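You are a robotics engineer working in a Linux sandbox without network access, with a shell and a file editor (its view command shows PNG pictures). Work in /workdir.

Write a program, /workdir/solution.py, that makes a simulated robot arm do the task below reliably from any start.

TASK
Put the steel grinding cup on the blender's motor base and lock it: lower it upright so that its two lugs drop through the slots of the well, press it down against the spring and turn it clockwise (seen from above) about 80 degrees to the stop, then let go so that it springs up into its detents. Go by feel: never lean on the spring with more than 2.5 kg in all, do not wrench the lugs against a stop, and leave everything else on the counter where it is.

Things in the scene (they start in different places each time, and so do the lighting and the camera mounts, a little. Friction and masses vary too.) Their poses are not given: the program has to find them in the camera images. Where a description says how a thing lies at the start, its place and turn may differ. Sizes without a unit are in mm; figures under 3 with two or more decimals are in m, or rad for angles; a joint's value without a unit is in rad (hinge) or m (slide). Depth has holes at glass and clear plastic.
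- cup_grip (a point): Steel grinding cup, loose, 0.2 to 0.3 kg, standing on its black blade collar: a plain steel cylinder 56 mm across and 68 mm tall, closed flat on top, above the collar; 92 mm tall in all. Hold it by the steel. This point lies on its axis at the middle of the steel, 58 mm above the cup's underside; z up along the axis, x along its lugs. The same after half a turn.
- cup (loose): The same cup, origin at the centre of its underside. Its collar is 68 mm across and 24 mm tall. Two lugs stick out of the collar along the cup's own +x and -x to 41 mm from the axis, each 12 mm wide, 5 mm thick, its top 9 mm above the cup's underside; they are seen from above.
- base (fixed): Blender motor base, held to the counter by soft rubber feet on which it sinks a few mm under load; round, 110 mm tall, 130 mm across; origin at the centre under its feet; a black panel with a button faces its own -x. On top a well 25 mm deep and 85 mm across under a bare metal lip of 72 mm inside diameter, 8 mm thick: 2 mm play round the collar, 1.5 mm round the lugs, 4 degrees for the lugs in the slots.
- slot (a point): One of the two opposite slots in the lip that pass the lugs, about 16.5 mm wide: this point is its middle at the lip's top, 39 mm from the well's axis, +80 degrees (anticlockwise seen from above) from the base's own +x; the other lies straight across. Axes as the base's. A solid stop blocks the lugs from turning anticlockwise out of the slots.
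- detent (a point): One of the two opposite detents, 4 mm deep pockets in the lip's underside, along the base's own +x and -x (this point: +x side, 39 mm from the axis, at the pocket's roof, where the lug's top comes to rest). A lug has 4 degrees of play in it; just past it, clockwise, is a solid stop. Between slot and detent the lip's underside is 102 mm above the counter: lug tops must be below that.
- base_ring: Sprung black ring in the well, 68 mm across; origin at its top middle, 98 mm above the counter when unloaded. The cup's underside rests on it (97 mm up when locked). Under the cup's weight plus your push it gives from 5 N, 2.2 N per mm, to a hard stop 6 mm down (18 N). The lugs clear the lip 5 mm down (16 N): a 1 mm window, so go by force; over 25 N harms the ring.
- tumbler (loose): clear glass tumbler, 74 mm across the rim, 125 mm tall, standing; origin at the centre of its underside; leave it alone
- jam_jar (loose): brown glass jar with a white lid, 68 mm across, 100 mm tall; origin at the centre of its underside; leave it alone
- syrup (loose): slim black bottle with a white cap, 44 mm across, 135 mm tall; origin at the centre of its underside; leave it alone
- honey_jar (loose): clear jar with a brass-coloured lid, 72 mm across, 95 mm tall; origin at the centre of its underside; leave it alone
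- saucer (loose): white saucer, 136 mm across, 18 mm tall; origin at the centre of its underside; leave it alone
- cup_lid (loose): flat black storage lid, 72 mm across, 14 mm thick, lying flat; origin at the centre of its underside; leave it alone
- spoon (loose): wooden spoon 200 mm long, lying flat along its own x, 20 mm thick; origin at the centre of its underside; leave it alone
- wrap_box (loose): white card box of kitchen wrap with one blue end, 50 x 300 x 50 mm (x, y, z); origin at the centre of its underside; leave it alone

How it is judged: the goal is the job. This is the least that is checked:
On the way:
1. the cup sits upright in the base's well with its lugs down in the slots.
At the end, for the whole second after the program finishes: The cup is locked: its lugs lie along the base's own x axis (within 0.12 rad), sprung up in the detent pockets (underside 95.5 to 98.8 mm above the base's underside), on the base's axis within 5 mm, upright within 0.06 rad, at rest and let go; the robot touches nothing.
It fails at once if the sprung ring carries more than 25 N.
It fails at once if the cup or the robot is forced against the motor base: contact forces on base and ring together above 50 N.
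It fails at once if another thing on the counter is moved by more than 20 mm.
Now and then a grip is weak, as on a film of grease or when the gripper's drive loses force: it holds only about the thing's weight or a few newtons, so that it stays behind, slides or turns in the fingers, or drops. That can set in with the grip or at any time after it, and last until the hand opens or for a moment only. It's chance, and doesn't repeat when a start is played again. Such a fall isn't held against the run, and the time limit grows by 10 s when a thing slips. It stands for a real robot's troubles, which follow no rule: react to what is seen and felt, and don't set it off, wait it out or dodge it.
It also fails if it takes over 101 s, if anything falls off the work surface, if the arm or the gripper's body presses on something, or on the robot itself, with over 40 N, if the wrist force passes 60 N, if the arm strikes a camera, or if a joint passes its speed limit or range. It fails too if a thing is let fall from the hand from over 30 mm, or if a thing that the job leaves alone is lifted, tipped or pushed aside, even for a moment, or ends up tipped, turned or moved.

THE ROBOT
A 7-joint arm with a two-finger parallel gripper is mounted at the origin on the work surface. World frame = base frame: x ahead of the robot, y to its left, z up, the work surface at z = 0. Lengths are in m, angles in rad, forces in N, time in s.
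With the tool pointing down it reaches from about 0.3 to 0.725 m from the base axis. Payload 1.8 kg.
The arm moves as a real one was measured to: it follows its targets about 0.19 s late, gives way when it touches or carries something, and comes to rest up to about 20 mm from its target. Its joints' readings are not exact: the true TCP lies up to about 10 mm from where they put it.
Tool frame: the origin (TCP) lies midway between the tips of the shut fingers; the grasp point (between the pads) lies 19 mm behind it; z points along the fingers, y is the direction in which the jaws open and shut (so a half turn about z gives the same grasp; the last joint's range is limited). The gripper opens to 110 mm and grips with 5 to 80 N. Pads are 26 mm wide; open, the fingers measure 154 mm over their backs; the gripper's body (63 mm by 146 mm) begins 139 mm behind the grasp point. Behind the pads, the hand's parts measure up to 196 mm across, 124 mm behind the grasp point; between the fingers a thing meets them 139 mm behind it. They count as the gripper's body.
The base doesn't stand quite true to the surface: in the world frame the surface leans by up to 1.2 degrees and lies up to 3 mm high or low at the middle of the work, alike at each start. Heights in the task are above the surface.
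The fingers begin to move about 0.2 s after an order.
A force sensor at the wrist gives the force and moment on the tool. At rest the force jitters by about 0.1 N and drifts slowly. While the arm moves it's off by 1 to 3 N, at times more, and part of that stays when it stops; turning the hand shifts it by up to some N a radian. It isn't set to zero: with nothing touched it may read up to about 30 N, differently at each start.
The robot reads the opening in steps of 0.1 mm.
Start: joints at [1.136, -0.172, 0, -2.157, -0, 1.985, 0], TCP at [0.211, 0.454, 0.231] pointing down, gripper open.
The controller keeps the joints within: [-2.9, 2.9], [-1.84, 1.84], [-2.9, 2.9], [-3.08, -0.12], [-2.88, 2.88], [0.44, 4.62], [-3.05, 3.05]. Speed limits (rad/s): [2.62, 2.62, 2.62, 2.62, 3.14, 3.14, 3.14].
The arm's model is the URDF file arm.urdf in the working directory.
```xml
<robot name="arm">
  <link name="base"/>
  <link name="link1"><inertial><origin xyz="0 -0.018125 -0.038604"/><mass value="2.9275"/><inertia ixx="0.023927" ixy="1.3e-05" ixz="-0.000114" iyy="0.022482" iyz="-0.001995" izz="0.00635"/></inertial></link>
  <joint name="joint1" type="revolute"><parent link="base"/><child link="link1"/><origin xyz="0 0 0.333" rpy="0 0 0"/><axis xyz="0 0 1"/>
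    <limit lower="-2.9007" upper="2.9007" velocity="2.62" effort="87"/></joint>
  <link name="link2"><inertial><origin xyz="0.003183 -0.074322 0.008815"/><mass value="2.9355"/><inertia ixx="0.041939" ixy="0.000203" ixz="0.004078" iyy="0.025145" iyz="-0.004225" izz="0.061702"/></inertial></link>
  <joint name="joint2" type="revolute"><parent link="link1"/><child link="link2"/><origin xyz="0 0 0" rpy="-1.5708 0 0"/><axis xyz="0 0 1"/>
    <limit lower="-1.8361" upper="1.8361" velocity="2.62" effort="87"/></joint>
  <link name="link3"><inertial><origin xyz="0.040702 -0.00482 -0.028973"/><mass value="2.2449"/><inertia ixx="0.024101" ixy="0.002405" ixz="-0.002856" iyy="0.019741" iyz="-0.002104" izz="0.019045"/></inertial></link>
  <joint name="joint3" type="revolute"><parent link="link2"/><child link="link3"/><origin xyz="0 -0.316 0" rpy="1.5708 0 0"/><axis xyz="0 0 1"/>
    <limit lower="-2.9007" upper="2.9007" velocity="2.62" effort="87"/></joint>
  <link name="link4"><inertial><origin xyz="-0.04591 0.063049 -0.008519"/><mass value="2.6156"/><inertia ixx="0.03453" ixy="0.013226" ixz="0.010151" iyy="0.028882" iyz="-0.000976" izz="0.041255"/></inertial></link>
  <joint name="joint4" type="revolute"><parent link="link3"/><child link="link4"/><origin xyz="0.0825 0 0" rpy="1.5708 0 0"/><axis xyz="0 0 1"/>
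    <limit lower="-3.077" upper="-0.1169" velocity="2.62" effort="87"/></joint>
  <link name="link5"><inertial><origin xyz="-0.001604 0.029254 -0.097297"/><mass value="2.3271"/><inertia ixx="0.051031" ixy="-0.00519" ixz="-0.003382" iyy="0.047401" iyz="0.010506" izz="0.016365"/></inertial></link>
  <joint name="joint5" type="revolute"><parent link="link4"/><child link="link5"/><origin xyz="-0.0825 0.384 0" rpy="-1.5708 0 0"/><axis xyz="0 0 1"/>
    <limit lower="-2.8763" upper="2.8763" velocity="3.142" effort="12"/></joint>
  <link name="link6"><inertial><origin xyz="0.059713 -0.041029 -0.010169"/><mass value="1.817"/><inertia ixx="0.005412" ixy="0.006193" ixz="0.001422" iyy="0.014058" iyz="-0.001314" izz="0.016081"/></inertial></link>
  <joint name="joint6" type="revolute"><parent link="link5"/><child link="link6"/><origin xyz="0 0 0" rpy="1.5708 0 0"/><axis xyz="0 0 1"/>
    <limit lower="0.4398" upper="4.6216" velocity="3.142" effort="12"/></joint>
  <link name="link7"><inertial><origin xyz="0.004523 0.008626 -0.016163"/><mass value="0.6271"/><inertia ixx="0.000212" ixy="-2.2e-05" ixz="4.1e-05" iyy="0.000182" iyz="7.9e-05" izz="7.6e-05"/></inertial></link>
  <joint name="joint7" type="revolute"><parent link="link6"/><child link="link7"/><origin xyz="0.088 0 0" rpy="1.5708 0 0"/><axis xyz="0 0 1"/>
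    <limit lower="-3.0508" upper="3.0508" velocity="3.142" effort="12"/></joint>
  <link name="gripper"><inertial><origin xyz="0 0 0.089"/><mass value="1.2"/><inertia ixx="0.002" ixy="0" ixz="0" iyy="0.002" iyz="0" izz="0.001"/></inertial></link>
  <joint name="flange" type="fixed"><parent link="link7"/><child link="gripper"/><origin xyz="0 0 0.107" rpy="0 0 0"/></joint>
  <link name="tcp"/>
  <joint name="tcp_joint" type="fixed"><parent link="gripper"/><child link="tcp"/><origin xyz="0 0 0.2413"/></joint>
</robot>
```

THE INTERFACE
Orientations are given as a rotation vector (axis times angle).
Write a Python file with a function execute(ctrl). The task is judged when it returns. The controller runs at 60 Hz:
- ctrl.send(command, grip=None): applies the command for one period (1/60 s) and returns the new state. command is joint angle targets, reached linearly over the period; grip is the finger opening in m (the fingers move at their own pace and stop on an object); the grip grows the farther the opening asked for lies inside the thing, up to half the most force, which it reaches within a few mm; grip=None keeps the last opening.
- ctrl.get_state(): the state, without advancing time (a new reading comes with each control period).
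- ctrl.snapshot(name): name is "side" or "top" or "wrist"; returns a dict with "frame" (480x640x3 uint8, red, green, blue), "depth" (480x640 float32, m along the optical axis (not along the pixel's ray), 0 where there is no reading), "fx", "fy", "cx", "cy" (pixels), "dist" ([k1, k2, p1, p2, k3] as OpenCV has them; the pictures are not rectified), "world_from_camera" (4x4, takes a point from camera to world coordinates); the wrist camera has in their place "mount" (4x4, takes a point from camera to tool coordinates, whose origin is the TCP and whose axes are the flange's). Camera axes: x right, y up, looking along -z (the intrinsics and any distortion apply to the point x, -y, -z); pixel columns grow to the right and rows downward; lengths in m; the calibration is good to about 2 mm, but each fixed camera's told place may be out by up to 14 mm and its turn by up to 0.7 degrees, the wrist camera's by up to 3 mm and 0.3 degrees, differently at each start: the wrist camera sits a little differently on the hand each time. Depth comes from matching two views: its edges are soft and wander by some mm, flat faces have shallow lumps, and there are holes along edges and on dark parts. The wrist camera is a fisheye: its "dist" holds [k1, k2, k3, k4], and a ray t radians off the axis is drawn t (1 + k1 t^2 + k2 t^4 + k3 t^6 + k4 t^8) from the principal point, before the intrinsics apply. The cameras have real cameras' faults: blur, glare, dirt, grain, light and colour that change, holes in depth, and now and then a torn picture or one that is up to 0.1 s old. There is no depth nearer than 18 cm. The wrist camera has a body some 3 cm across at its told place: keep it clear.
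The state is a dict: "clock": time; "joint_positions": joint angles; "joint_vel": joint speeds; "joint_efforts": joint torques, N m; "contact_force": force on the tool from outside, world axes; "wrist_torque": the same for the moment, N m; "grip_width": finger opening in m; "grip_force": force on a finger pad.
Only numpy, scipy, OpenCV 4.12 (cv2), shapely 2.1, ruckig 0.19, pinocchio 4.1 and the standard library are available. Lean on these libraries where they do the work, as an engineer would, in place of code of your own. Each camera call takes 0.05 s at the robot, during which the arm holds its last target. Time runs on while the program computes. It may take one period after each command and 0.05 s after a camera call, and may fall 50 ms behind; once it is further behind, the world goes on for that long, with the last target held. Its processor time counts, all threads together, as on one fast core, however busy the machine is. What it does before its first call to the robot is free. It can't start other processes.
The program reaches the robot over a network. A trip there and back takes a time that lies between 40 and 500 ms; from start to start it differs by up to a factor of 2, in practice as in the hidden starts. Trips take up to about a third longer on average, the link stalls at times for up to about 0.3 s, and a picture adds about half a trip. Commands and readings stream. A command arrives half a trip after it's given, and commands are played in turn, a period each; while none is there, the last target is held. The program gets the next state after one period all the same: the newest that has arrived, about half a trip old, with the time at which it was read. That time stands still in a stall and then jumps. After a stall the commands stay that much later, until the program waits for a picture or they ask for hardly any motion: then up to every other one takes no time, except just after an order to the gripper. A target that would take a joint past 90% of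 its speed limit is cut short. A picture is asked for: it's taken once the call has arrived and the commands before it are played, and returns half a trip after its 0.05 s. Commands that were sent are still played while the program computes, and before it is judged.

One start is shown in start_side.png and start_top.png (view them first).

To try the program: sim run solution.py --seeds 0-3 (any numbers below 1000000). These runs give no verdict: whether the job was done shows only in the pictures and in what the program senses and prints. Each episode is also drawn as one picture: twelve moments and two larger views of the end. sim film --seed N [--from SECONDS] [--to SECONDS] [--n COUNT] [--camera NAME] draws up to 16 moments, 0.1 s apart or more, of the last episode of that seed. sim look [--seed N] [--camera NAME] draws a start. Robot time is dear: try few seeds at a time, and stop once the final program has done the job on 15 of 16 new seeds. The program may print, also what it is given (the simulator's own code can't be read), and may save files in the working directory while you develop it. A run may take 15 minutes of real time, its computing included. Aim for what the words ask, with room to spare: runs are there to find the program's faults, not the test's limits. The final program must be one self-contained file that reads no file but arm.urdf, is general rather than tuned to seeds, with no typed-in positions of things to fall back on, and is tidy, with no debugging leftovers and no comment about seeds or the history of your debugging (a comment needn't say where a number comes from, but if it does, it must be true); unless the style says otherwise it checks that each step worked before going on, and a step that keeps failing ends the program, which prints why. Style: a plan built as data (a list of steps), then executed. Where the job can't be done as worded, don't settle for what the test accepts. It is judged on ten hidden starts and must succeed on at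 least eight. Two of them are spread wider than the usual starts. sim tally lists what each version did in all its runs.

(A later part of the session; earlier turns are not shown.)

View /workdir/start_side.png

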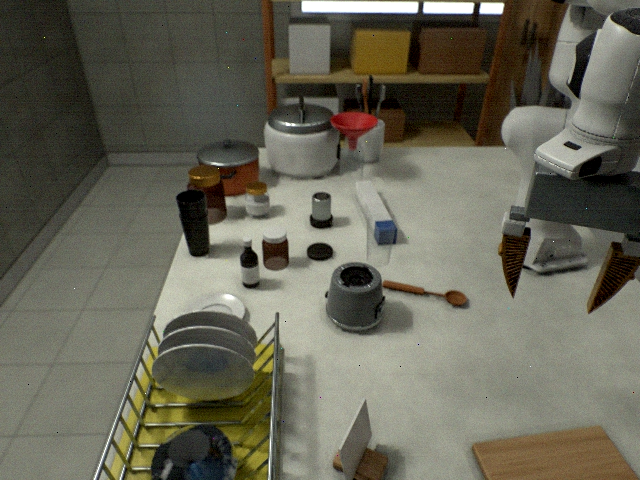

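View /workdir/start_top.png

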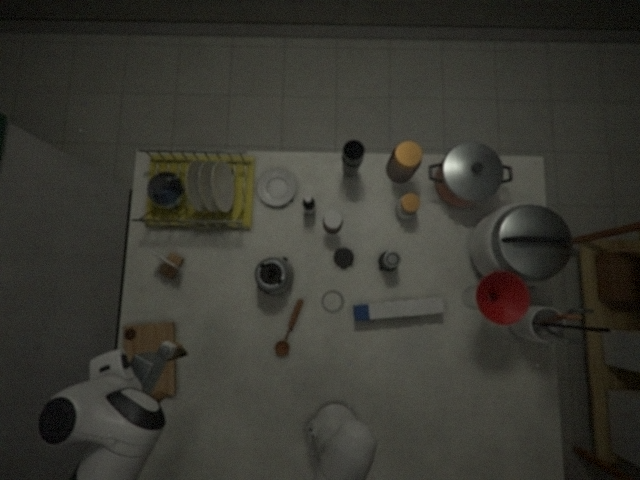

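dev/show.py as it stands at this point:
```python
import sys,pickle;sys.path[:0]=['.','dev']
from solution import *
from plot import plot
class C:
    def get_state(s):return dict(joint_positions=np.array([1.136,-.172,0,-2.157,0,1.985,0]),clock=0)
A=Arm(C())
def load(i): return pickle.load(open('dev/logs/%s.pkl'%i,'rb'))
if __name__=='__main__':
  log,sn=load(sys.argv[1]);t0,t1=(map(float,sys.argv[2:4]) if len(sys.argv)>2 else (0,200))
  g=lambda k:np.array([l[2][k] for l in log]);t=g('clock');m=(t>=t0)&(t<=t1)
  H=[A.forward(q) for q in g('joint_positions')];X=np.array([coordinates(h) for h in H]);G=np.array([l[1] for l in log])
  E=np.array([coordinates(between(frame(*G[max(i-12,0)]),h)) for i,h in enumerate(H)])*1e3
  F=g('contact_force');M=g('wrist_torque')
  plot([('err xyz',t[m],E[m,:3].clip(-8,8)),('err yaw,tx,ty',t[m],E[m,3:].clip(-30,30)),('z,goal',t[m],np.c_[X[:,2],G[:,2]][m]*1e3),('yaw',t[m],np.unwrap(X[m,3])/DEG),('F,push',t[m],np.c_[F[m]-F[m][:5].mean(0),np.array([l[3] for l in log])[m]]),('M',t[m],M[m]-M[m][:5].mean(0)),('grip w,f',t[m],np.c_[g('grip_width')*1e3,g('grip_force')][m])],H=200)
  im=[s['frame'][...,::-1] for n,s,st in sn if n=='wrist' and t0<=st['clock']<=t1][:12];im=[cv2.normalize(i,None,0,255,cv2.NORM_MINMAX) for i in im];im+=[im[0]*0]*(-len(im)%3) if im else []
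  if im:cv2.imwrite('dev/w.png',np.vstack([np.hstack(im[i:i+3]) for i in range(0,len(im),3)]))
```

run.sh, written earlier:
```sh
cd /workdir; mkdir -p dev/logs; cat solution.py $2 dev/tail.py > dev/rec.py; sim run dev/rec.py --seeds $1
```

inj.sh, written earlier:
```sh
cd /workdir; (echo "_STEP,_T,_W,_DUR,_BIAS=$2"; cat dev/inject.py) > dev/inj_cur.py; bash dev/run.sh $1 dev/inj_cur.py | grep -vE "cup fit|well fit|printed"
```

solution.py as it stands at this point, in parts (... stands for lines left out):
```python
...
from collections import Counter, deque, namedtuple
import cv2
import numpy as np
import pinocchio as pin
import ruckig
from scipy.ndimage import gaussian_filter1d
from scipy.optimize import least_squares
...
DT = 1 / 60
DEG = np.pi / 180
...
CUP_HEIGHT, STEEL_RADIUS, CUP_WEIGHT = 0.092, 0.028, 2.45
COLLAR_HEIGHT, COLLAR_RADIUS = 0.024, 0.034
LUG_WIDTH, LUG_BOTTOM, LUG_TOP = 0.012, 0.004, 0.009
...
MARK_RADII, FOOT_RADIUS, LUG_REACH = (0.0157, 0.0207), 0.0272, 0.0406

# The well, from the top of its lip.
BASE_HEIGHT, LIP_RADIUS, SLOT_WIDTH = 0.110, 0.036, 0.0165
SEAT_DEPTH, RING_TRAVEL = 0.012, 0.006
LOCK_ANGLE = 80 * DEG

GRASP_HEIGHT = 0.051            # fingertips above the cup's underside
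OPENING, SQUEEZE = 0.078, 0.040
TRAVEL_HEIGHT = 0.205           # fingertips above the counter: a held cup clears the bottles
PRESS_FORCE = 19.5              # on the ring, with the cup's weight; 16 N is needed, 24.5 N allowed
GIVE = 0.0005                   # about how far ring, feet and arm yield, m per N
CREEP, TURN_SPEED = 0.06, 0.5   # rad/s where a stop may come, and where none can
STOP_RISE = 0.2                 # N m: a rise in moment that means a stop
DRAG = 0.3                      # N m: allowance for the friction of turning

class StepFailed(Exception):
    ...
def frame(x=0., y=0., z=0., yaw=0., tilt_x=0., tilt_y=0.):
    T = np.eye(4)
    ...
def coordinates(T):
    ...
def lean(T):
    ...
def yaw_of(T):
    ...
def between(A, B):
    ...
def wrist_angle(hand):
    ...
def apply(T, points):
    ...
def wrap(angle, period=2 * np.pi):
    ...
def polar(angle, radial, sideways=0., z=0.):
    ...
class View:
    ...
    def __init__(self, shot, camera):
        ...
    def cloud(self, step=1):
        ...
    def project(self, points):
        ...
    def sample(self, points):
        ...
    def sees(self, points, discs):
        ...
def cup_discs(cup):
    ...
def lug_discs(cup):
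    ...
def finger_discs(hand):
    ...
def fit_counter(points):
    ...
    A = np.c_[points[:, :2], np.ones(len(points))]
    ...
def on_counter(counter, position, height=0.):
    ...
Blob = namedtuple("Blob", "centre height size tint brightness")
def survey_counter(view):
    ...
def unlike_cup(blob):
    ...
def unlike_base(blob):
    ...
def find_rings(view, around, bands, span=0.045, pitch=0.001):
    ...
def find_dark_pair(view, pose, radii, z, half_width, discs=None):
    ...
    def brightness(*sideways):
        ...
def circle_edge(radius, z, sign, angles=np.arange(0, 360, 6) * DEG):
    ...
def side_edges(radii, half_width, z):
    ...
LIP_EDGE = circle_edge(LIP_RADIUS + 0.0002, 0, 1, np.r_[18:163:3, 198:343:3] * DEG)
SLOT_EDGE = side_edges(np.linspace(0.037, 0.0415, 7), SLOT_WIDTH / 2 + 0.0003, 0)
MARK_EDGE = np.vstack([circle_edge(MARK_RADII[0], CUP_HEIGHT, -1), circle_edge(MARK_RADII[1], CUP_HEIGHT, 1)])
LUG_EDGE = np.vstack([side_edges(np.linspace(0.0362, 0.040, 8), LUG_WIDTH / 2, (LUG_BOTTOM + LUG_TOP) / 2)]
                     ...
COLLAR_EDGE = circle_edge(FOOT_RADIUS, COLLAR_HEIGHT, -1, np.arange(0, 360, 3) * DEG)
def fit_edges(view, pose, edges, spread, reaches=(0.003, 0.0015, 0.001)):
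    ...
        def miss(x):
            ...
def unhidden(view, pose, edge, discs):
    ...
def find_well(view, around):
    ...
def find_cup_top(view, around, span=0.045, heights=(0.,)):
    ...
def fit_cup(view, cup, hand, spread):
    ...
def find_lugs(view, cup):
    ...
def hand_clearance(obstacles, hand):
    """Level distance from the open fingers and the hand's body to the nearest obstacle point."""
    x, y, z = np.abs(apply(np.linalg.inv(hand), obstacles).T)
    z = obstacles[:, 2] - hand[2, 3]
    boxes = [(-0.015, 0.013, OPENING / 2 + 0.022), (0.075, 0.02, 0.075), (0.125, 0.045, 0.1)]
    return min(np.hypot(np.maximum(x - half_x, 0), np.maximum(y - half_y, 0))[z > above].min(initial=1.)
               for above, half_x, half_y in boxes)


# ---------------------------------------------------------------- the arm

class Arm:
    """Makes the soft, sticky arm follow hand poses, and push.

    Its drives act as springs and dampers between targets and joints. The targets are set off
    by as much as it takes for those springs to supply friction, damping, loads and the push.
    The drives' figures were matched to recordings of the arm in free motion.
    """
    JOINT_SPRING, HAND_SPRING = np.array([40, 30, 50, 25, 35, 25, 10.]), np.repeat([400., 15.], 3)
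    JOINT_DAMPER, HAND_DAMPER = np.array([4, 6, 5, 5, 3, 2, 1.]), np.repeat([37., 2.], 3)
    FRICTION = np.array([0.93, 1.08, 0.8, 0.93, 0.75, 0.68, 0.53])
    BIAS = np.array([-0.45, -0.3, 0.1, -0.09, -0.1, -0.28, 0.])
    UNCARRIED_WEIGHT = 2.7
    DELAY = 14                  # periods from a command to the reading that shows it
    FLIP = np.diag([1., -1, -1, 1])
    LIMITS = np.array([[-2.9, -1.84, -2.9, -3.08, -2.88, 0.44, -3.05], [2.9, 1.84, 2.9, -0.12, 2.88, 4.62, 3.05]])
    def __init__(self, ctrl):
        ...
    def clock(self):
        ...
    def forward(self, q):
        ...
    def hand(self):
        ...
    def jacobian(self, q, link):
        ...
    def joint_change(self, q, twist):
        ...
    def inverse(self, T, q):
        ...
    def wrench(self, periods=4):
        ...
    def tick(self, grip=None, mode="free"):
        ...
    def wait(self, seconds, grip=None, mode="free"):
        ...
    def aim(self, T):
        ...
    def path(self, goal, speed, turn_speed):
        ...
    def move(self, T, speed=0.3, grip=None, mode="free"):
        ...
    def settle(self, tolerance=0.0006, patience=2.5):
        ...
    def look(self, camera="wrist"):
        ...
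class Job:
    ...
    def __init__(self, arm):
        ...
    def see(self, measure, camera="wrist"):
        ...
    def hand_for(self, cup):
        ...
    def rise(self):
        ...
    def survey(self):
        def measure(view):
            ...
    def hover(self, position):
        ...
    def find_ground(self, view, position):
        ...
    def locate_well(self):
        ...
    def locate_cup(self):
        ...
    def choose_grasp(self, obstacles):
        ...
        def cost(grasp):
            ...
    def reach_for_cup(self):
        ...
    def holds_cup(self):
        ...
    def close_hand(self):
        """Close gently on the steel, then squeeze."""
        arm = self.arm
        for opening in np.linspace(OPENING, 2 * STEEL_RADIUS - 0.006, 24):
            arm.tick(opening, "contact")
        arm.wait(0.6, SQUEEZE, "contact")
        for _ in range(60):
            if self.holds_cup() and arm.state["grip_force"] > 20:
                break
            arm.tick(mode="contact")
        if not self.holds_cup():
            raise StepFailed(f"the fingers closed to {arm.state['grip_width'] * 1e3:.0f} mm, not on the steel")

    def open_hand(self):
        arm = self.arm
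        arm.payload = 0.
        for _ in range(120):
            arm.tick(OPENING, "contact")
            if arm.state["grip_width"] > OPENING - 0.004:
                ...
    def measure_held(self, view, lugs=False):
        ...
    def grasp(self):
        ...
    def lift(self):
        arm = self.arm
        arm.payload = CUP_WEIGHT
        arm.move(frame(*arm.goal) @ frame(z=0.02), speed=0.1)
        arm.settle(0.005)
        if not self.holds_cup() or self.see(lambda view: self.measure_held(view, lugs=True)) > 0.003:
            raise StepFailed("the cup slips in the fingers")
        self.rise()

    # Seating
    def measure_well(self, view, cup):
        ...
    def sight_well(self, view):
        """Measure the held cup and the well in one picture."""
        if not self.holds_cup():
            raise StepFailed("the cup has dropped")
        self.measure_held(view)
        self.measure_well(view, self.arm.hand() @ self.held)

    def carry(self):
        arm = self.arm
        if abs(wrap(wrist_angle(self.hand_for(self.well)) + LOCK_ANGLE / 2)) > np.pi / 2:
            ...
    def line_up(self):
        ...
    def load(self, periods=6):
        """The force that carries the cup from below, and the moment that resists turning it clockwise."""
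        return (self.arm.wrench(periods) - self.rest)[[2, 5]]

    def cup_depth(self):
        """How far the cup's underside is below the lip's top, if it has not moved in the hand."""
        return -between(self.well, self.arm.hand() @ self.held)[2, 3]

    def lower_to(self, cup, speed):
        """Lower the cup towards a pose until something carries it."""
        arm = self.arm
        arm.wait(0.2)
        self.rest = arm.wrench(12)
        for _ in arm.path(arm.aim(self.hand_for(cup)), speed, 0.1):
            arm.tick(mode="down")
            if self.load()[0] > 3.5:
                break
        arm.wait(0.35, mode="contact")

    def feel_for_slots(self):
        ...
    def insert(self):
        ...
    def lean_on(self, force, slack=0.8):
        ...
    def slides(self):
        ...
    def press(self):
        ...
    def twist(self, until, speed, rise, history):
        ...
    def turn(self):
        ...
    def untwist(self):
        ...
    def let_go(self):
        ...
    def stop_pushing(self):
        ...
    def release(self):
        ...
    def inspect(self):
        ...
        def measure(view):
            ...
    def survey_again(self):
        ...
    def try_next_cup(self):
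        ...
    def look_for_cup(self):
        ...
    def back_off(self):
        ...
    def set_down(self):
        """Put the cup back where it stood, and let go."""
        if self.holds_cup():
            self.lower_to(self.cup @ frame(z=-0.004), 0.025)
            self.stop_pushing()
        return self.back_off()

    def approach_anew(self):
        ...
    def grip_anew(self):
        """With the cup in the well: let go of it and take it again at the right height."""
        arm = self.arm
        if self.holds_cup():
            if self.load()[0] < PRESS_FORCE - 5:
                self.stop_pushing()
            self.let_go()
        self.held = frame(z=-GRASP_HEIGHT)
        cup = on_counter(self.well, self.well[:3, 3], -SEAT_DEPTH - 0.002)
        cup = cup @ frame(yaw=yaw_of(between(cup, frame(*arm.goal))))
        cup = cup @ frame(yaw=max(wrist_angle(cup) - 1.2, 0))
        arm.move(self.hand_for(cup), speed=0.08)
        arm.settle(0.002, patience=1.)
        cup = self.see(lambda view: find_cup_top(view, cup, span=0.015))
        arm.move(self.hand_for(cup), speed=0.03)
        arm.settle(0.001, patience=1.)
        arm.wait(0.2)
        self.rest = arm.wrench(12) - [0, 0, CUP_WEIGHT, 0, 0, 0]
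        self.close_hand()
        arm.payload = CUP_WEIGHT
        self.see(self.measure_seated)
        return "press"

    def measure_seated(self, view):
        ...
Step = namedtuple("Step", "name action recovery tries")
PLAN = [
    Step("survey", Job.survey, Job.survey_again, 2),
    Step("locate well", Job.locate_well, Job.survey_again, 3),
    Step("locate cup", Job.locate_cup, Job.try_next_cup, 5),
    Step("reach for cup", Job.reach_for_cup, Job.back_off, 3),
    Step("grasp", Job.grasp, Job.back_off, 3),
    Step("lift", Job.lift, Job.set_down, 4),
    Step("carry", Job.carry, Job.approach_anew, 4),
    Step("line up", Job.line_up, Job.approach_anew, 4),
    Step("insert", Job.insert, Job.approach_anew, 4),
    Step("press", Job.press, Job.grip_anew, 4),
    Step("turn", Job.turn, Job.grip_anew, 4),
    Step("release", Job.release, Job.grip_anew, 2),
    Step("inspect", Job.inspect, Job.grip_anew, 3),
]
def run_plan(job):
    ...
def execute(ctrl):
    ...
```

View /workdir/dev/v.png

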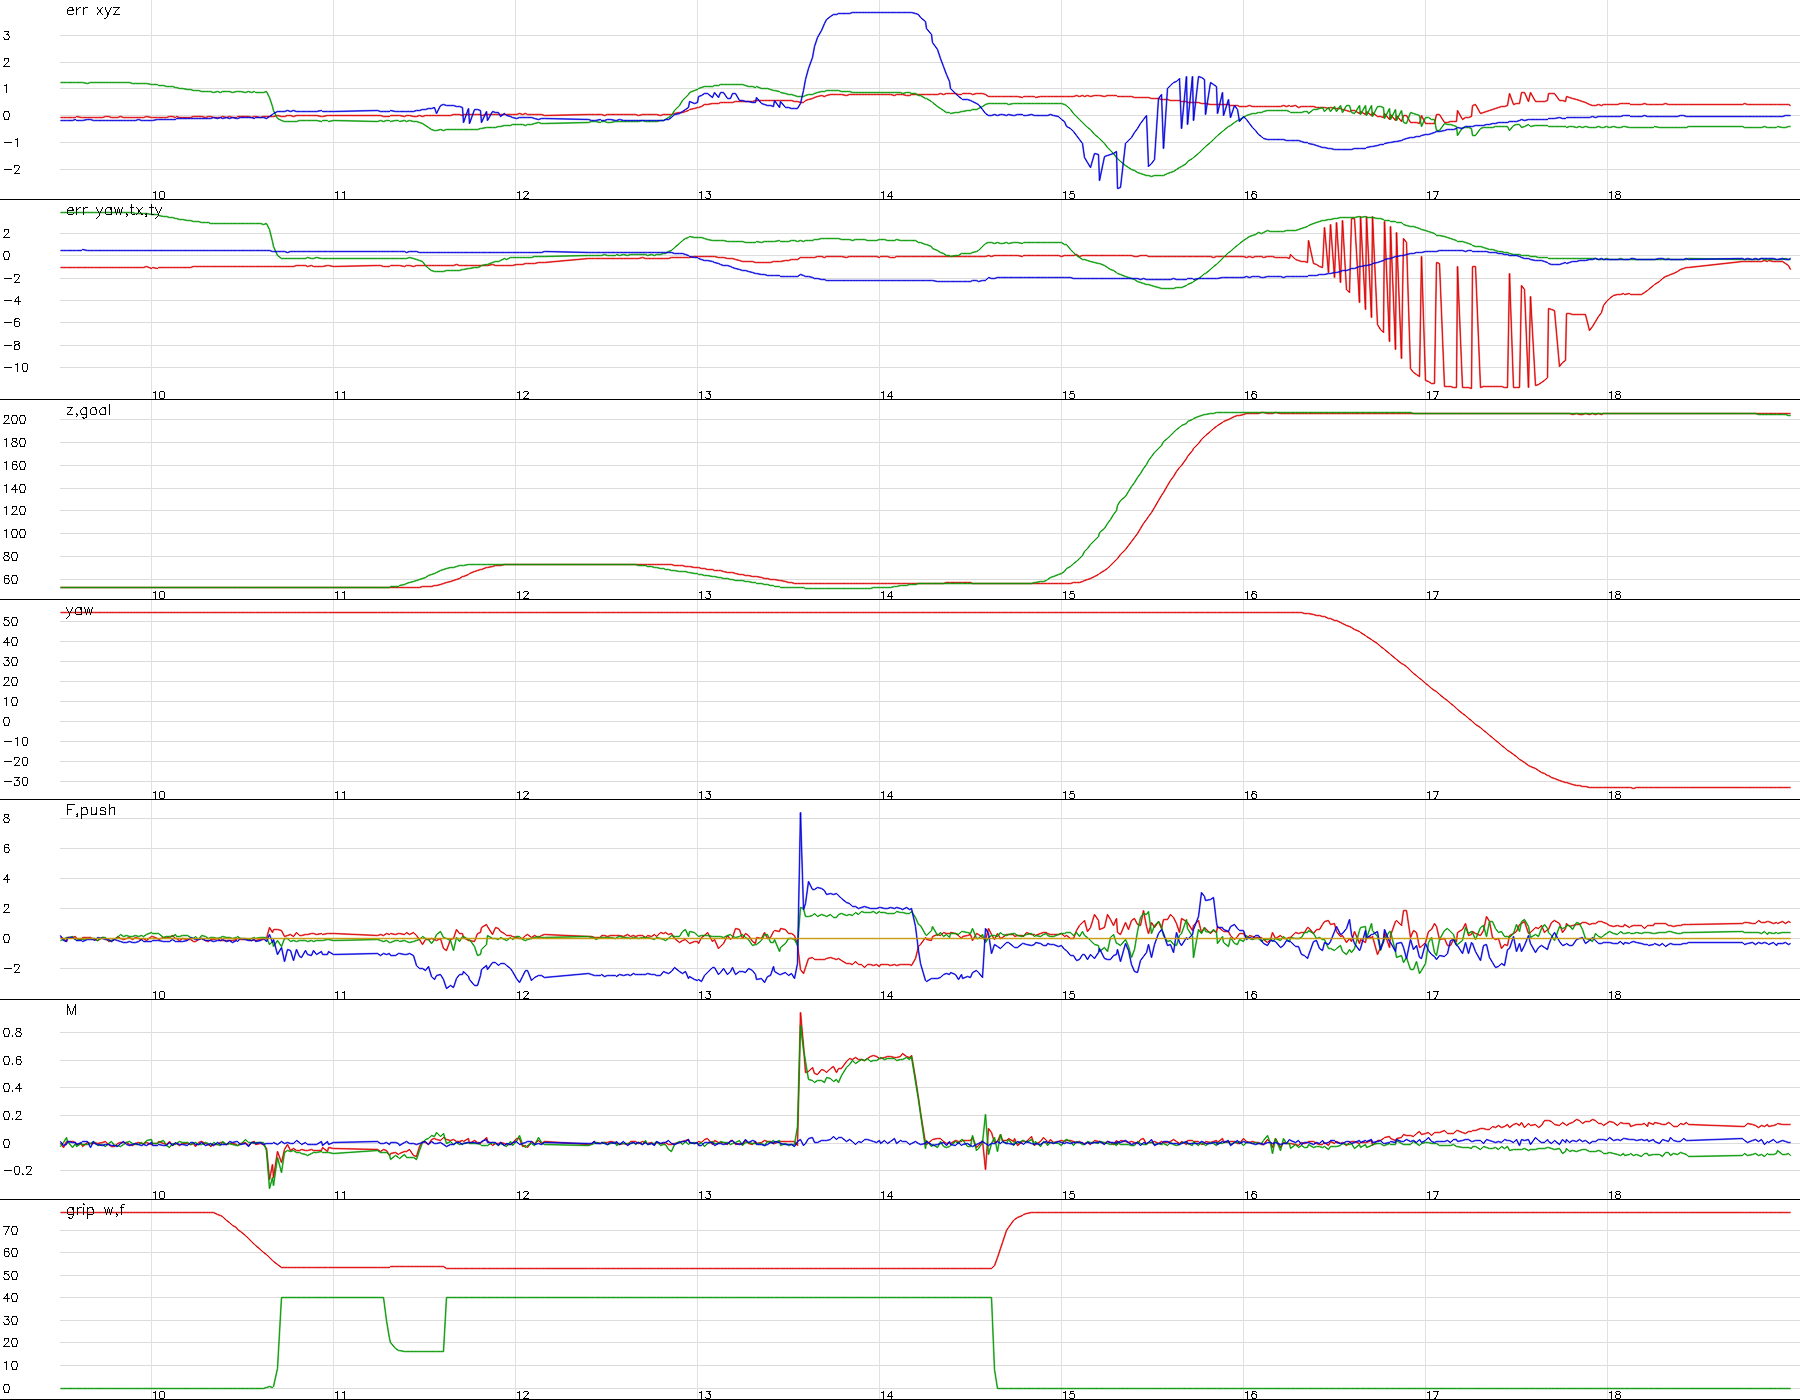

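```bash
cd /workdir && python3 - <<'E'
s=open('solution.py').read()
def rep(a,b):
    global s
    assert a in s,a
    s=s.replace(a,b)
def span(a,b,new):
    global s
    i=s.index(a);j=s.index(b,i);s=s[:i]+new+s[j:]
span("    def lower_to","    # Locking",'''    def tare(self):
        self.arm.wait(0.2)
        self.rest = self.arm.wrench(12)

    def lower_to(self, cup, speed):
        """Lower the cup towards a pose until something carries it."""
        arm = self.arm
        for _ in arm.path(arm.aim(self.hand_for(cup)), speed, 0.1):
            arm.tick(mode="down")
            if self.load()[0] > 3.5:
                break
        arm.wait(0.35, mode="contact")

    def feel_for_slots(self):
        """With the collar in the well and the lugs on the lip, turn to and fro until they sink in."""
        arm, middle, depth = self.arm, self.arm.goal.copy(), self.cup_depth()
        for swing in (11, -11):
            for _ in arm.path(middle + [0, 0, 0, swing * DEG, 0, 0], 0.01, 0.1):
                arm.tick(mode="contact")
                if self.cup_depth() > depth + 0.0012:
                    self.well = self.well @ frame(yaw=yaw_of(between(self.well, frame(*arm.goal) @ self.held)))
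                    arm.wait(0.3, mode="contact")
                    return True
        return False

    def insert(self):
        below_seat = frame(z=-SEAT_DEPTH - 0.008)
        self.tare()
        self.lower_to(self.well @ below_seat, 0.012)
        print("   touch", self.load().round(2), np.round(coordinates(between(self.well, self.arm.hand() @ self.held)) * 1e3, 1))  # DEV
        self.see(self.measure_held)
        if LUG_BOTTOM / 2 < self.cup_depth() < SEAT_DEPTH - 0.004 and self.feel_for_slots():
            self.lower_to(self.well @ below_seat, 0.012)
        if self.cup_depth() < SEAT_DEPTH - 0.004:
            raise StepFailed("the cup stands on the lip")
        self.turned = self.doubt = 0.

''')
rep('''        if self.holds_cup():
            self.lower_to(self.cup @ frame(z=-0.004), 0.025)
            self.stop_pushing()
        return self.back_off()
''','''        if not self.holds_cup():
            return self.back_off()
        self.tare()
        self.lower_to(self.cup @ frame(z=-0.004), 0.02)
        self.stop_pushing()
        self.open_hand()
        self.held = frame(z=-GRASP_HEIGHT, yaw=yaw_of(self.held))
        return "reach for cup"
''')
rep('''            raise StepFailed("the cup slips in the fingers")
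''','''            raise StepFailed("the cup slips in the fingers")
        if arm.state["grip_force"] < FIRM_GRIP:
            raise StepFailed("the grip is weak")
''')
rep('arm.state["grip_force"] > 20','arm.state["grip_force"] > FIRM_GRIP')
rep("OPENING, SQUEEZE = 0.078, 0.040","OPENING, SQUEEZE = 0.078, 0.040\nFIRM_GRIP = 25.                 # N on a pad; a sound grip gives 40 N")
rep('''        arm.wait(0.2)
        self.rest = arm.wrench(12) - [0, 0, CUP_WEIGHT, 0, 0, 0]
''','''        self.tare()
        self.rest[2] -= CUP_WEIGHT
''')
rep("0.93, 1.08, 0.8, 0.93, 0.75, 0.68, 0.53]","0.96, 1.12, 0.8, 0.92, 0.75, 0.68, 0.53]")
rep("-0.45, -0.3, 0.1, -0.09, -0.1, -0.28, 0.]","-0.48, -0.35, 0.1, -0.03, -0.12, -0.2, 0.]")
open('solution.py','w').write(s)
E
bash dev/inj.sh 28 "'insert',0,0,99,(0,0,0,-.12)" | grep -v fit;  bash dev/inj.sh 26 "'turn',1.3,.0558,.25,None" | sed -n '1,2p;20,$p'
```

```text
seed 28: ran (43.15 s, 0.18 s of it while the program computed)
  peaks (forces smoothed over 0.04 s; joint_speed as a share of its limit): {'wrist_N': 16.59, 'joint_speed': 0.33}
      0.0 s  survey
      0.1 s  locate well
      2.6 s  locate cup
       grasp 0.0 0.03363034133080213 [ 0.61477128 -0.15761934  0.00451902] [0.62136728 0.16552363 0.11723527]
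      4.8 s  reach for cup
      8.3 s  grasp
      9.5 s  lift
     11.8 s  carry
     14.9 s  line up
     18.2 s  insert
       touch [ 4.4  -0.01] [ 0.3  0.1 -3.9 -0.6 -0.6 -0.7]
     24.1 s  press
       load [19.17  0.01] 20.5 14.4
     28.1 s  turn
       stop True 85.0 [18.34  0.28]
     37.1 s  release
     41.5 s  inspect
             the cup's top is 80.2 mm above the lip
    The cup is locked.
    LOG 88704
seed 26: ran (55.05 s, 0.24 s of it while the program computed)
  peaks (forces smoothed over 0.04 s; joint_speed as a share of its limit): {'wrist_N': 18.97, 'joint_speed': 0.43}
       load [19.3 -0. ] 21.6 14.6
     27.7 s  turn
     29.5 s  turn failed: the cup gives way in the fingers
       well fit [28, 14] 1.0 [1.  0.4 0.  0.8 0.  0. ]
       cup fit [1.   0.94] [ -1.4  -0.  -50.8  -0.   -1.    6.4]
     33.7 s  press
       load [19.  0.] 21.5 17.4
     38.5 s  turn
       stop True 89.4 [20.62  0.45]
     48.8 s  release
     53.3 s  inspect
             the cup's top is 79.8 mm above the lip
    The cup is locked.
    LOG 6636
```

```bash
cd /workdir && bash dev/run.sh 30-45 > dev/o2.txt; grep -vE " s  [a-z ]+$|cup fit|well fit|drawn|printed|is locked" dev/o2.txt | sed 's/(forces.*limit)//'
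```

```text
seed 30: ran (41.42 s, 0.22 s of it while the program computed)
  peaks : {'wrist_N': 16.31, 'joint_speed': 0.44}
       grasp 0.0 0.12739125520542405 [0.5616971  0.2286284  0.00880135] [ 0.44641237 -0.24427518  0.11066344]
       touch [5.28 0.  ] [ -0.1   0.2 -12.4  -0.6  -0.9  -0. ]
       load [19.05  0.02] 20.6 13.8
       stop True 83.5 [18.38  0.23]
             the cup's top is 80.2 mm above the lip
    LOG 70945
seed 31: ran (42.16 s, 0.18 s of it while the program computed)
  peaks : {'wrist_N': 17.13, 'joint_speed': 0.39}
       grasp -50.0 0.02936527672216681 [ 0.52533038 -0.30981417  0.00321349] [0.6038709  0.03084702 0.11699032]
       touch [4.71 0.01] [ -0.    0.8 -12.2  -0.3   0.7   0. ]
       load [19.26  0.  ] 20.8 14.3
       stop True 85.0 [18.97  0.5 ]
             the cup's top is 79.9 mm above the lip
    LOG 57735
seed 32: ran (42.43 s, 0.17 s of it while the program computed)
  peaks : {'wrist_N': 16.66, 'joint_speed': 0.43}
       grasp 0.0 0.05336374901528463 [ 0.62570148 -0.25066202  0.00533053] [0.54926278 0.33807538 0.121255  ]
       touch [4.72 0.02] [  0.1   0.2 -11.2  -1.    0.1  -0.7]
       load [19.14  0.02] 19.8 14.6
       stop True 86.6 [19.32  0.59]
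             the cup's top is 80.1 mm above the lip
    LOG 3471
seed 33: ran (39.88 s, 0.25 s of it while the program computed)
  peaks : {'wrist_N': 19.64, 'joint_speed': 0.33}
       grasp 0.0 0.022291843770869048 [ 0.44920093 -0.31653752  0.00141795] [0.48168371 0.24842763 0.11893977]
       touch [ 4.69 -0.  ] [ -0.1   0.  -12.8  -1.5  -0.2  -1.2]
       load [19.28  0.  ] 21.3 14.1
       stop True 82.2 [20.49  0.5 ]
             the cup's top is 80.0 mm above the lip
    LOG 1949
seed 34: ran (43.2 s, 0.14 s of it while the program computed)
  peaks : {'wrist_N': 18.34, 'joint_speed': 0.42}
       grasp 0.0 0.027985265353544786 [0.56607603 0.34083517 0.01205171] [ 0.536874   -0.25371294  0.11181626]
       touch [4.85 0.02] [  0.1   0.2 -11.4  -0.3  -0.7   0.1]
       load [19.14 -0.  ] 19.8 14.5
       stop True 83.3 [19.83  0.71]
             the cup's top is 80.1 mm above the lip
    LOG 73417
seed 35: ran (42.43 s, 0.34 s of it while the program computed)
  peaks : {'wrist_N': 18.48, 'joint_speed': 0.42}
       grasp 0.0 1.0 [0.49984744 0.23325951 0.00723497] [ 0.52112312 -0.10999927  0.11362065]
       touch [4.97 0.01] [ -0.    0.3 -14.   -0.7  -0.   -0.4]
       load [19.21  0.02] 22.5 14.2
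       stop True 85.3 [20.49  0.52]
             the cup's top is 79.8 mm above the lip
    LOG 88655
seed 36: ran (42.46 s, 0.25 s of it while the program computed)
  peaks : {'wrist_N': 16.97, 'joint_speed': 0.42}
       grasp 0.0 0.10501094253803249 [0.63276864 0.16170855 0.00829016] [ 0.52019744 -0.22250124  0.11069057]
       touch [5.27 0.  ] [  0.   -0.2 -11.6  -0.7  -1.7  -0.2]
       load [19.11  0.01] 24.0 15.4
       stop True 85.6 [19.18  0.48]
             the cup's top is 80.1 mm above the lip
    LOG 23214
seed 37: ran (40.72 s, 0.38 s of it while the program computed)
  peaks : {'wrist_N': 17.09, 'joint_speed': 0.4}
       grasp 0.0 0.03685585483427643 [ 0.58869947 -0.13165936  0.0031673 ] [0.59065199 0.10345049 0.11599778]
       touch [4.71 0.02] [ -0.    0.6 -12.6  -1.4   0.9  -0.6]
       load [19.09  0.02] 21.2 14.3
       stop True 85.2 [18.17  0.29]
             the cup's top is 79.9 mm above the lip
    LOG 486
seed 38: ran (40.4 s, 0.17 s of it while the program computed)
  peaks : {'wrist_N': 17.3, 'joint_speed': 0.39}
       grasp 20.0 0.03773321338136655 [0.52559316 0.04288417 0.00713455] [ 0.47231632 -0.31881696  0.11145532]
       touch [4.77 0.02] [  0.3   0.6 -11.3  -0.3   0.1  -0.7]
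       load [19.05  0.02] 19.7 14.2
       stop True 82.8 [19.17  0.17]
             the cup's top is 80.2 mm above the lip
    LOG 96546
seed 39: ran (40.5 s, 0.17 s of it while the program computed)
  peaks : {'wrist_N': 17.53, 'joint_speed': 0.31}
       retake: the cup's top is not seen there
       retake: the cup's top is not seen there
      5.0 s  locate cup failed: the cup's top is not seen there
       grasp 0.0 0.06271962267083812 [ 0.60868048 -0.26647229  0.00393941] [0.50402277 0.29542746 0.11846207]
       touch [4.66 0.  ] [ -0.    0.1 -10.5  -0.3  -0.2  -1.1]
       load [19.12  0.01] 19.2 14.6
       stop True 82.3 [19.53  0.5 ]
             the cup's top is 80.2 mm above the lip
    LOG 78745
seed 40: ran (39.08 s, 0.13 s of it while the program computed)
  peaks : {'wrist_N': 16.72, 'joint_speed': 0.33}
       grasp 0.0 0.037399041888385755 [ 0.60332099 -0.27678399  0.00110594] [0.57113271 0.22947356 0.11673564]
       touch [ 4.69 -0.01] [ -0.1  -0.1 -12.   -1.3  -0.3  -1.3]
       load [19.17  0.01] 20.6 14.0
       stop True 85.2 [18.45  0.41]
             the cup's top is 79.9 mm above the lip
    LOG 81353
seed 41: ran (41.66 s, 0.24 s of it while the program computed)
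  peaks : {'wrist_N': 16.83, 'joint_speed': 0.55}
       grasp 0.0 0.12284331430740765 [0.56406432 0.16451141 0.0109572 ] [ 0.54843296 -0.21478728  0.11648776]
       touch [4.78 0.02] [ -0.1   0.8 -12.8  -0.3   1.1  -0. ]
       load [19.13  0.01] 25.7 16.1
       stop True 84.4 [18.14  0.46]
             the cup's top is 79.7 mm above the lip
    LOG 87612
seed 42: ran (41.44 s, 0.18 s of it while the program computed)
  peaks : {'wrist_N': 16.78, 'joint_speed': 0.56}
       grasp 0.0 0.11462167602741775 [0.56304714 0.17562893 0.00907795] [ 0.46319187 -0.15772446  0.11681048]
       touch [4.53 0.02] [ -0.    0.1 -15.6  -0.2  -0.4  -0. ]
       load [19.45  0.02] 24.3 15.0
       stop True 82.8 [18.44  0.12]
             the cup's top is 79.4 mm above the lip
    LOG 94635
seed 43: ran (41.65 s, 0.26 s of it while the program computed)
  peaks : {'wrist_N': 17.63, 'joint_speed': 0.56}
       grasp 0.0 1.0 [0.55342485 0.19849655 0.00967358] [ 0.45080594 -0.19431497  0.11261584]
       touch [ 5.5  -0.01] [ -0.1   0.1 -12.3  -0.3  -1.1   1.4]
       load [19.21  0.  ] 20.2 13.5
       stop True 84.7 [18.29  0.25]
             the cup's top is 80.2 mm above the lip
    LOG 84065
seed 44: ran (50.45 s, 0.3 s of it while the program computed)
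  peaks : {'wrist_N': 17.24, 'joint_speed': 0.33}
       grasp 0.0 0.12252142241006948 [0.57803428 0.23174507 0.01166653] [ 0.56111468 -0.27554703  0.11473941]
     13.7 s  lift failed: the cup slips in the fingers
       touch [4.52 0.02] [  0.5  -0.2 -12.1   1.1   0.1  -1.8]
       load [19.1   0.02] 20.9 14.5
       stop True 84.4 [19.2   0.58]
             the cup's top is 80.0 mm above the lip
    LOG 73892
seed 45: ran (40.1 s, 0.14 s of it while the program computed)
  peaks : {'wrist_N': 17.71, 'joint_speed': 0.56}
       grasp 0.0 0.08136802198088924 [0.63639565 0.19254866 0.00876151] [ 0.52961031 -0.12642018  0.11061129]
       touch [4.72 0.  ] [-0.1  0.  -9.8  0.4 -0.1  0.6]
       load [19.15  0.01] 18.3 14.7
       stop True 84.6 [19.86  0.24]
             the cup's top is 80.3 mm above the lip
    LOG 1370
16 run
```

```bash
cd /workdir && cat > dev/t4.py <<'E'
import sys,re,io,contextlib;sys.path[:0]=['.','dev']
from show import *
txt=open(sys.argv[1]).read()
def brush(v,c):
    y,x=np.mgrid[-.011:.011:.0002,-.011:.011:.0002];p=v.sample(apply(c,np.dstack([x,y,0*x+.092])));p=p-cv2.GaussianBlur(p,(0,0),8)
    best=[]
    for a in np.arange(0,180,.5):
        r=cv2.warpAffine(p,cv2.getRotationMatrix2D((55,55),a,1),(110,110))[17:93,17:93];best.append(r.mean(0).var())
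    return np.argmax(best)*.5,max(best)/np.median(best)
for blk in txt.split('\nseed '):
    m=re.search(r'LOG (\d+)',blk)
    if not m: continue
    log,sn=load(m.group(1));td=re.findall(r'touch \[.*?\] \[(.*?)\]',blk);td=td[-1].split()[2] if td else ''
    s=sn[0][1];b,_=survey_counter(View(s,s['world_from_camera']))
    V=lambda k:(lambda s,st:View(s,A.forward(st['joint_positions'])@A.FLIP@np.array(s['mount'])))(*sn[k][1:])
    v=V(1);_,P,ok=v.cloud(6);p=min(b,key=unlike_base).centre;g=on_counter(fit_counter(P[ok&(np.linalg.norm(P[...,:2]-p[:2],axis=2)<.22)]),p)
    w=find_well(v,g@frame(z=.109));w2,_=fit_edges(v,w,[LIP_EDGE],[.002,.002,.02,0,0,0]);w3,f=fit_edges(v,w,[LIP_EDGE,circle_edge(.0443,0,-1,np.r_[18:163:3,198:343:3]*DEG)],[.002,.002,.02,0,0,0],(.001,.001))
    v=V(-1);c=find_cup_top(v,w@frame(z=-.012),.02);a,q=brush(v,c)
    gf=np.array([l[2]['grip_force'] for l in log]);dips=((gf>8)&(gf<30)).sum()
    print(blk[:8].replace('seed ','')[:3],'touch',td,'lipz %.1f %.1f'%(between(w,w2)[2,3]*1e3,between(w,w3)[2,3]*1e3),'cup',np.round(sorted(map(unlike_cup,b))[:3],1),'base',np.round(sorted(map(unlike_base,b))[:2],1),'lug-slot %.1f (%.0f)'%(wrap(a+80,180)-80,q),'dips',dips)
E
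python3 dev/t4.py dev/o2.txt; python3 - <<'E'
import sys;sys.path[:0]=['.','dev']
from show import *
log,sn=load(78745);s=sn[0][1];b,_=survey_counter(View(s,s['world_from_camera']))
for x in sorted(b,key=unlike_cup)[:3]:print(x)
cv2.imwrite('dev/w.png',np.hstack([sn[k][1]['frame'][...,::-1] for k in(0,2,5)]))
E
```

View /workdir/dev/w.png

```text
30: touch -12.4 lipz 1.0 0.4 cup [0.9 4.4 6.6] base [1.6 8.5] lug-slot -81.0 (9) dips 3
31: touch -12.2 lipz 0.2 0.3 cup [0.6 4.3 6. ] base [0.5 6.2] lug-slot -81.0 (214) dips 2
32: touch -11.2 lipz 2.0 1.3 cup [1.2 3.5 5.4] base [1.4 8.5] lug-slot -83.0 (6) dips 2
33: touch -12.8 lipz -0.2 -0.2 cup [1.6 5.8 6.7] base [1.  7.4] lug-slot -79.5 (213) dips 1
34: touch -11.4 lipz 0.9 1.3 cup [ 1.   5.4 10.7] base [0.7 6.1] lug-slot -80.5 (97) dips 1
35: touch -14. lipz -2.6 -1.7 cup [1.  3.  5.2] base [0.4 9.1] lug-slot -82.5 (257) dips 2
36: touch -11.6 lipz 0.7 0.9 cup [1.  5.2 7.7] base [0.9 8.7] lug-slot -82.5 (181) dips 2
37: touch -12.6 lipz -2.0 -0.2 cup [1.8 4.5 6.3] base [1.1 8.3] lug-slot -83.0 (8) dips 1
38: touch -11.3 lipz 0.4 0.9 cup [1.4 4.7 8.8] base [1.9 3.7] lug-slot -80.5 (33) dips 2
39: touch -10.5 lipz 1.2 1.3 cup [5.2 5.6 8.8] base [1.4 5.5] lug-slot -80.0 (149) dips 2
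40: touch -12. lipz 0.1 0.2 cup [1.  5.  6.4] base [0.6 8.3] lug-slot -82.5 (175) dips 1
41: touch -12.8 lipz -0.9 -1.0 cup [2.4 7.6 8.3] base [1.1 5.7] lug-slot -82.5 (53) dips 4
42: touch -15.6 lipz -3.8 -3.0 cup [ 2.2  7.3 10.1] base [1. 7.] lug-slot -81.0 (252) dips 2
43: touch -12.3 lipz 1.2 1.3 cup [1.6 3.2 6.9] base [0.7 7.2] lug-slot -82.0 (61) dips 2
44: touch -12.1 lipz -0.6 -0.2 cup [3.4 5.4 8.5] base [1.  6.4] lug-slot -82.0 (233) dips 8
45: touch -9.8 lipz 1.9 2.3 cup [1.1 2.3 6.4] base [0.6 8.1] lug-slot -80.5 (13) dips 3
Blob(centre=array([ 0.66789311, -0.01069514,  0.09944836]), height=np.float64(0.10028695729523837), size=array([0.05350765, 0.05395585]), tint=np.float64(0.034652018932974885), brightness=np.float64(1.3068990894226613))
Blob(centre=array([ 0.60815656, -0.2560741 ,  0.08968324]), height=np.float64(0.09221570247483667), size=array([0.04438671, 0.04489458]), tint=np.float64(0.08486850152905194), brightness=np.float64(1.5185027284764354))
Blob(centre=array([0.74675214, 0.0199155 , 0.11896835]), height=np.float64(0.11688553108721653), size=array([0.02635716, 0.01965527]), tint=np.float64(0.03283192846830898), brightness=np.float64(0.8200890101449891))
```

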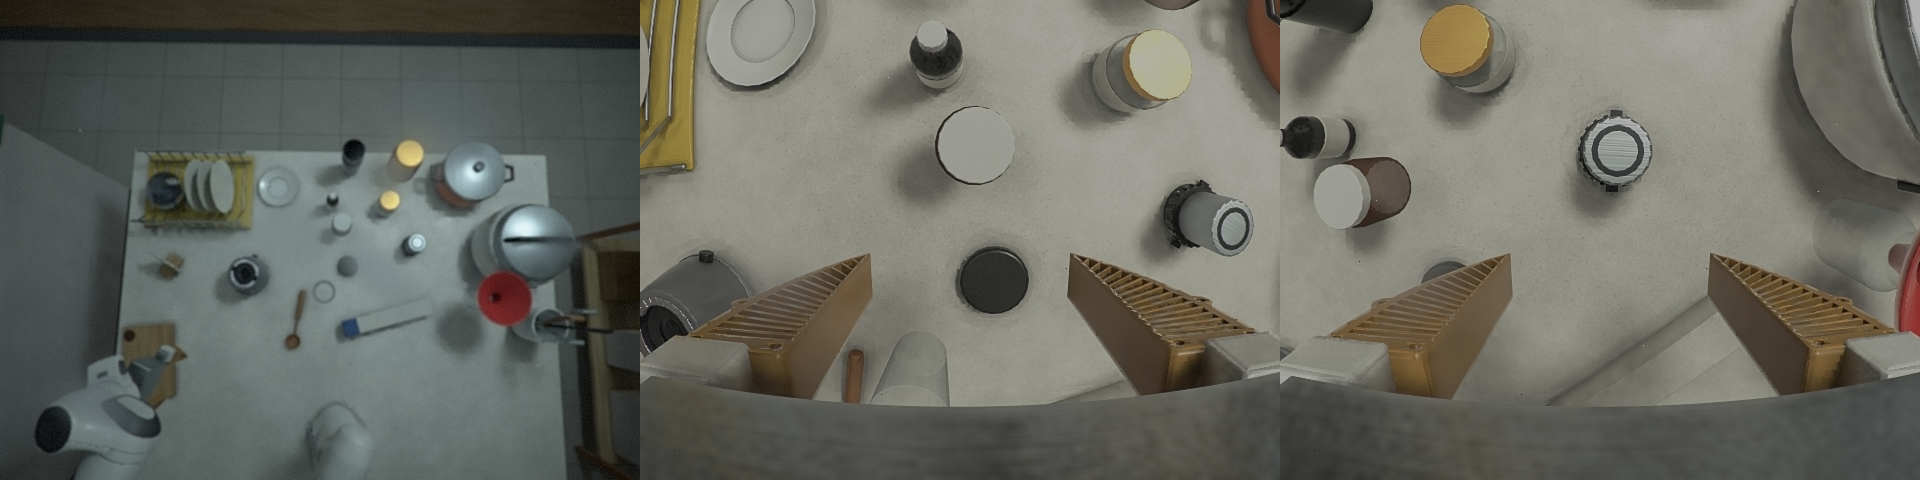

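```bash
cd /workdir && python3 - <<'E'
import sys,glob;sys.path[:0]=['.','dev']
from show import *
np.set_printoptions(precision=3,suppress=True)
for f in glob.glob('dev/p0_*.pkl'):
    s=pickle.load(open(f,'rb'))['side'];b,o=survey_counter(View(s,s['world_from_camera']))
    for x in b:print('  ',x.centre,x.size,round(unlike_cup(x),1),round(unlike_base(x),1))
    print()
ims=[]
for i in (1949,57735):
    log,sn=load(i);s=sn[0][1];b,o=survey_counter(View(s,s['world_from_camera']))
    im=np.zeros((600,900),'f4');k=(o[:,0]>.2)&(o[:,0]<.79)&(o[:,1]<.2)&(o[:,1]>-.69);o=o[k];np.maximum.at(im,(((.8-o[:,0])*1e3).astype(int),((.2-o[:,1])*1e3).astype(int)),o[:,2])
    im=cv2.applyColorMap((cv2.dilate(im,np.ones((4,4)))/.3*255).clip(0,255).astype('u1'),cv2.COLORMAP_TURBO);im[::100]=255;im[:,::100]=255;ims.append(im)
cv2.imwrite('dev/v.png',np.hstack(ims))
E
```

View /workdir/dev/v.png

```text
   [ 0.347 -0.609  0.101] [0.177 0.04 ] 16.4 14.1
   [ 0.637 -0.146  0.091] [0.11 0.12] 13.2 2.4
   [0.709 0.069 0.095] [0.147 0.042] 12.5 9.1
   [0.461 0.286 0.084] [0.071 0.05 ] 2.4 10.2

   [ 0.354 -0.567  0.124] [0.297 0.044] 28.0 25.7
   [ 0.601 -0.495  0.137] [0.108 0.255] 31.4 19.9
   [ 0.569 -0.26   0.078] [0.049 0.083] 3.8 9.7
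   [ 0.727 -0.17   0.085] [0.049 0.081] 9.3 14.9
   [ 0.676 -0.019  0.097] [0.049 0.074] 4.4 8.1
   [0.453 0.11  0.102] [0.115 0.106] 13.0 1.5
   [0.753 0.077 0.114] [0.014 0.061] 8.4 13.3
   [0.533 0.566 0.102] [0.104 0.012] 10.1 8.8

   [ 0.323 -0.631  0.097] [0.211 0.048] 18.2 15.9
   [ 0.607 -0.5    0.125] [0.104 0.259] 31.4 19.8
   [ 0.503 -0.147  0.086] [0.105 0.117] 13.4 2.4
   [ 0.749 -0.186  0.075] [0.052 0.082] 9.7 14.0
   [ 0.661 -0.014  0.083] [0.053 0.068] 4.9 8.7
   [0.713 0.1   0.107] [0.016 0.055] 7.5 13.4
   [0.478 0.338 0.087] [0.062 0.055] 2.6 10.0
   [0.532 0.568 0.097] [0.107 0.013] 11.4 8.7
```

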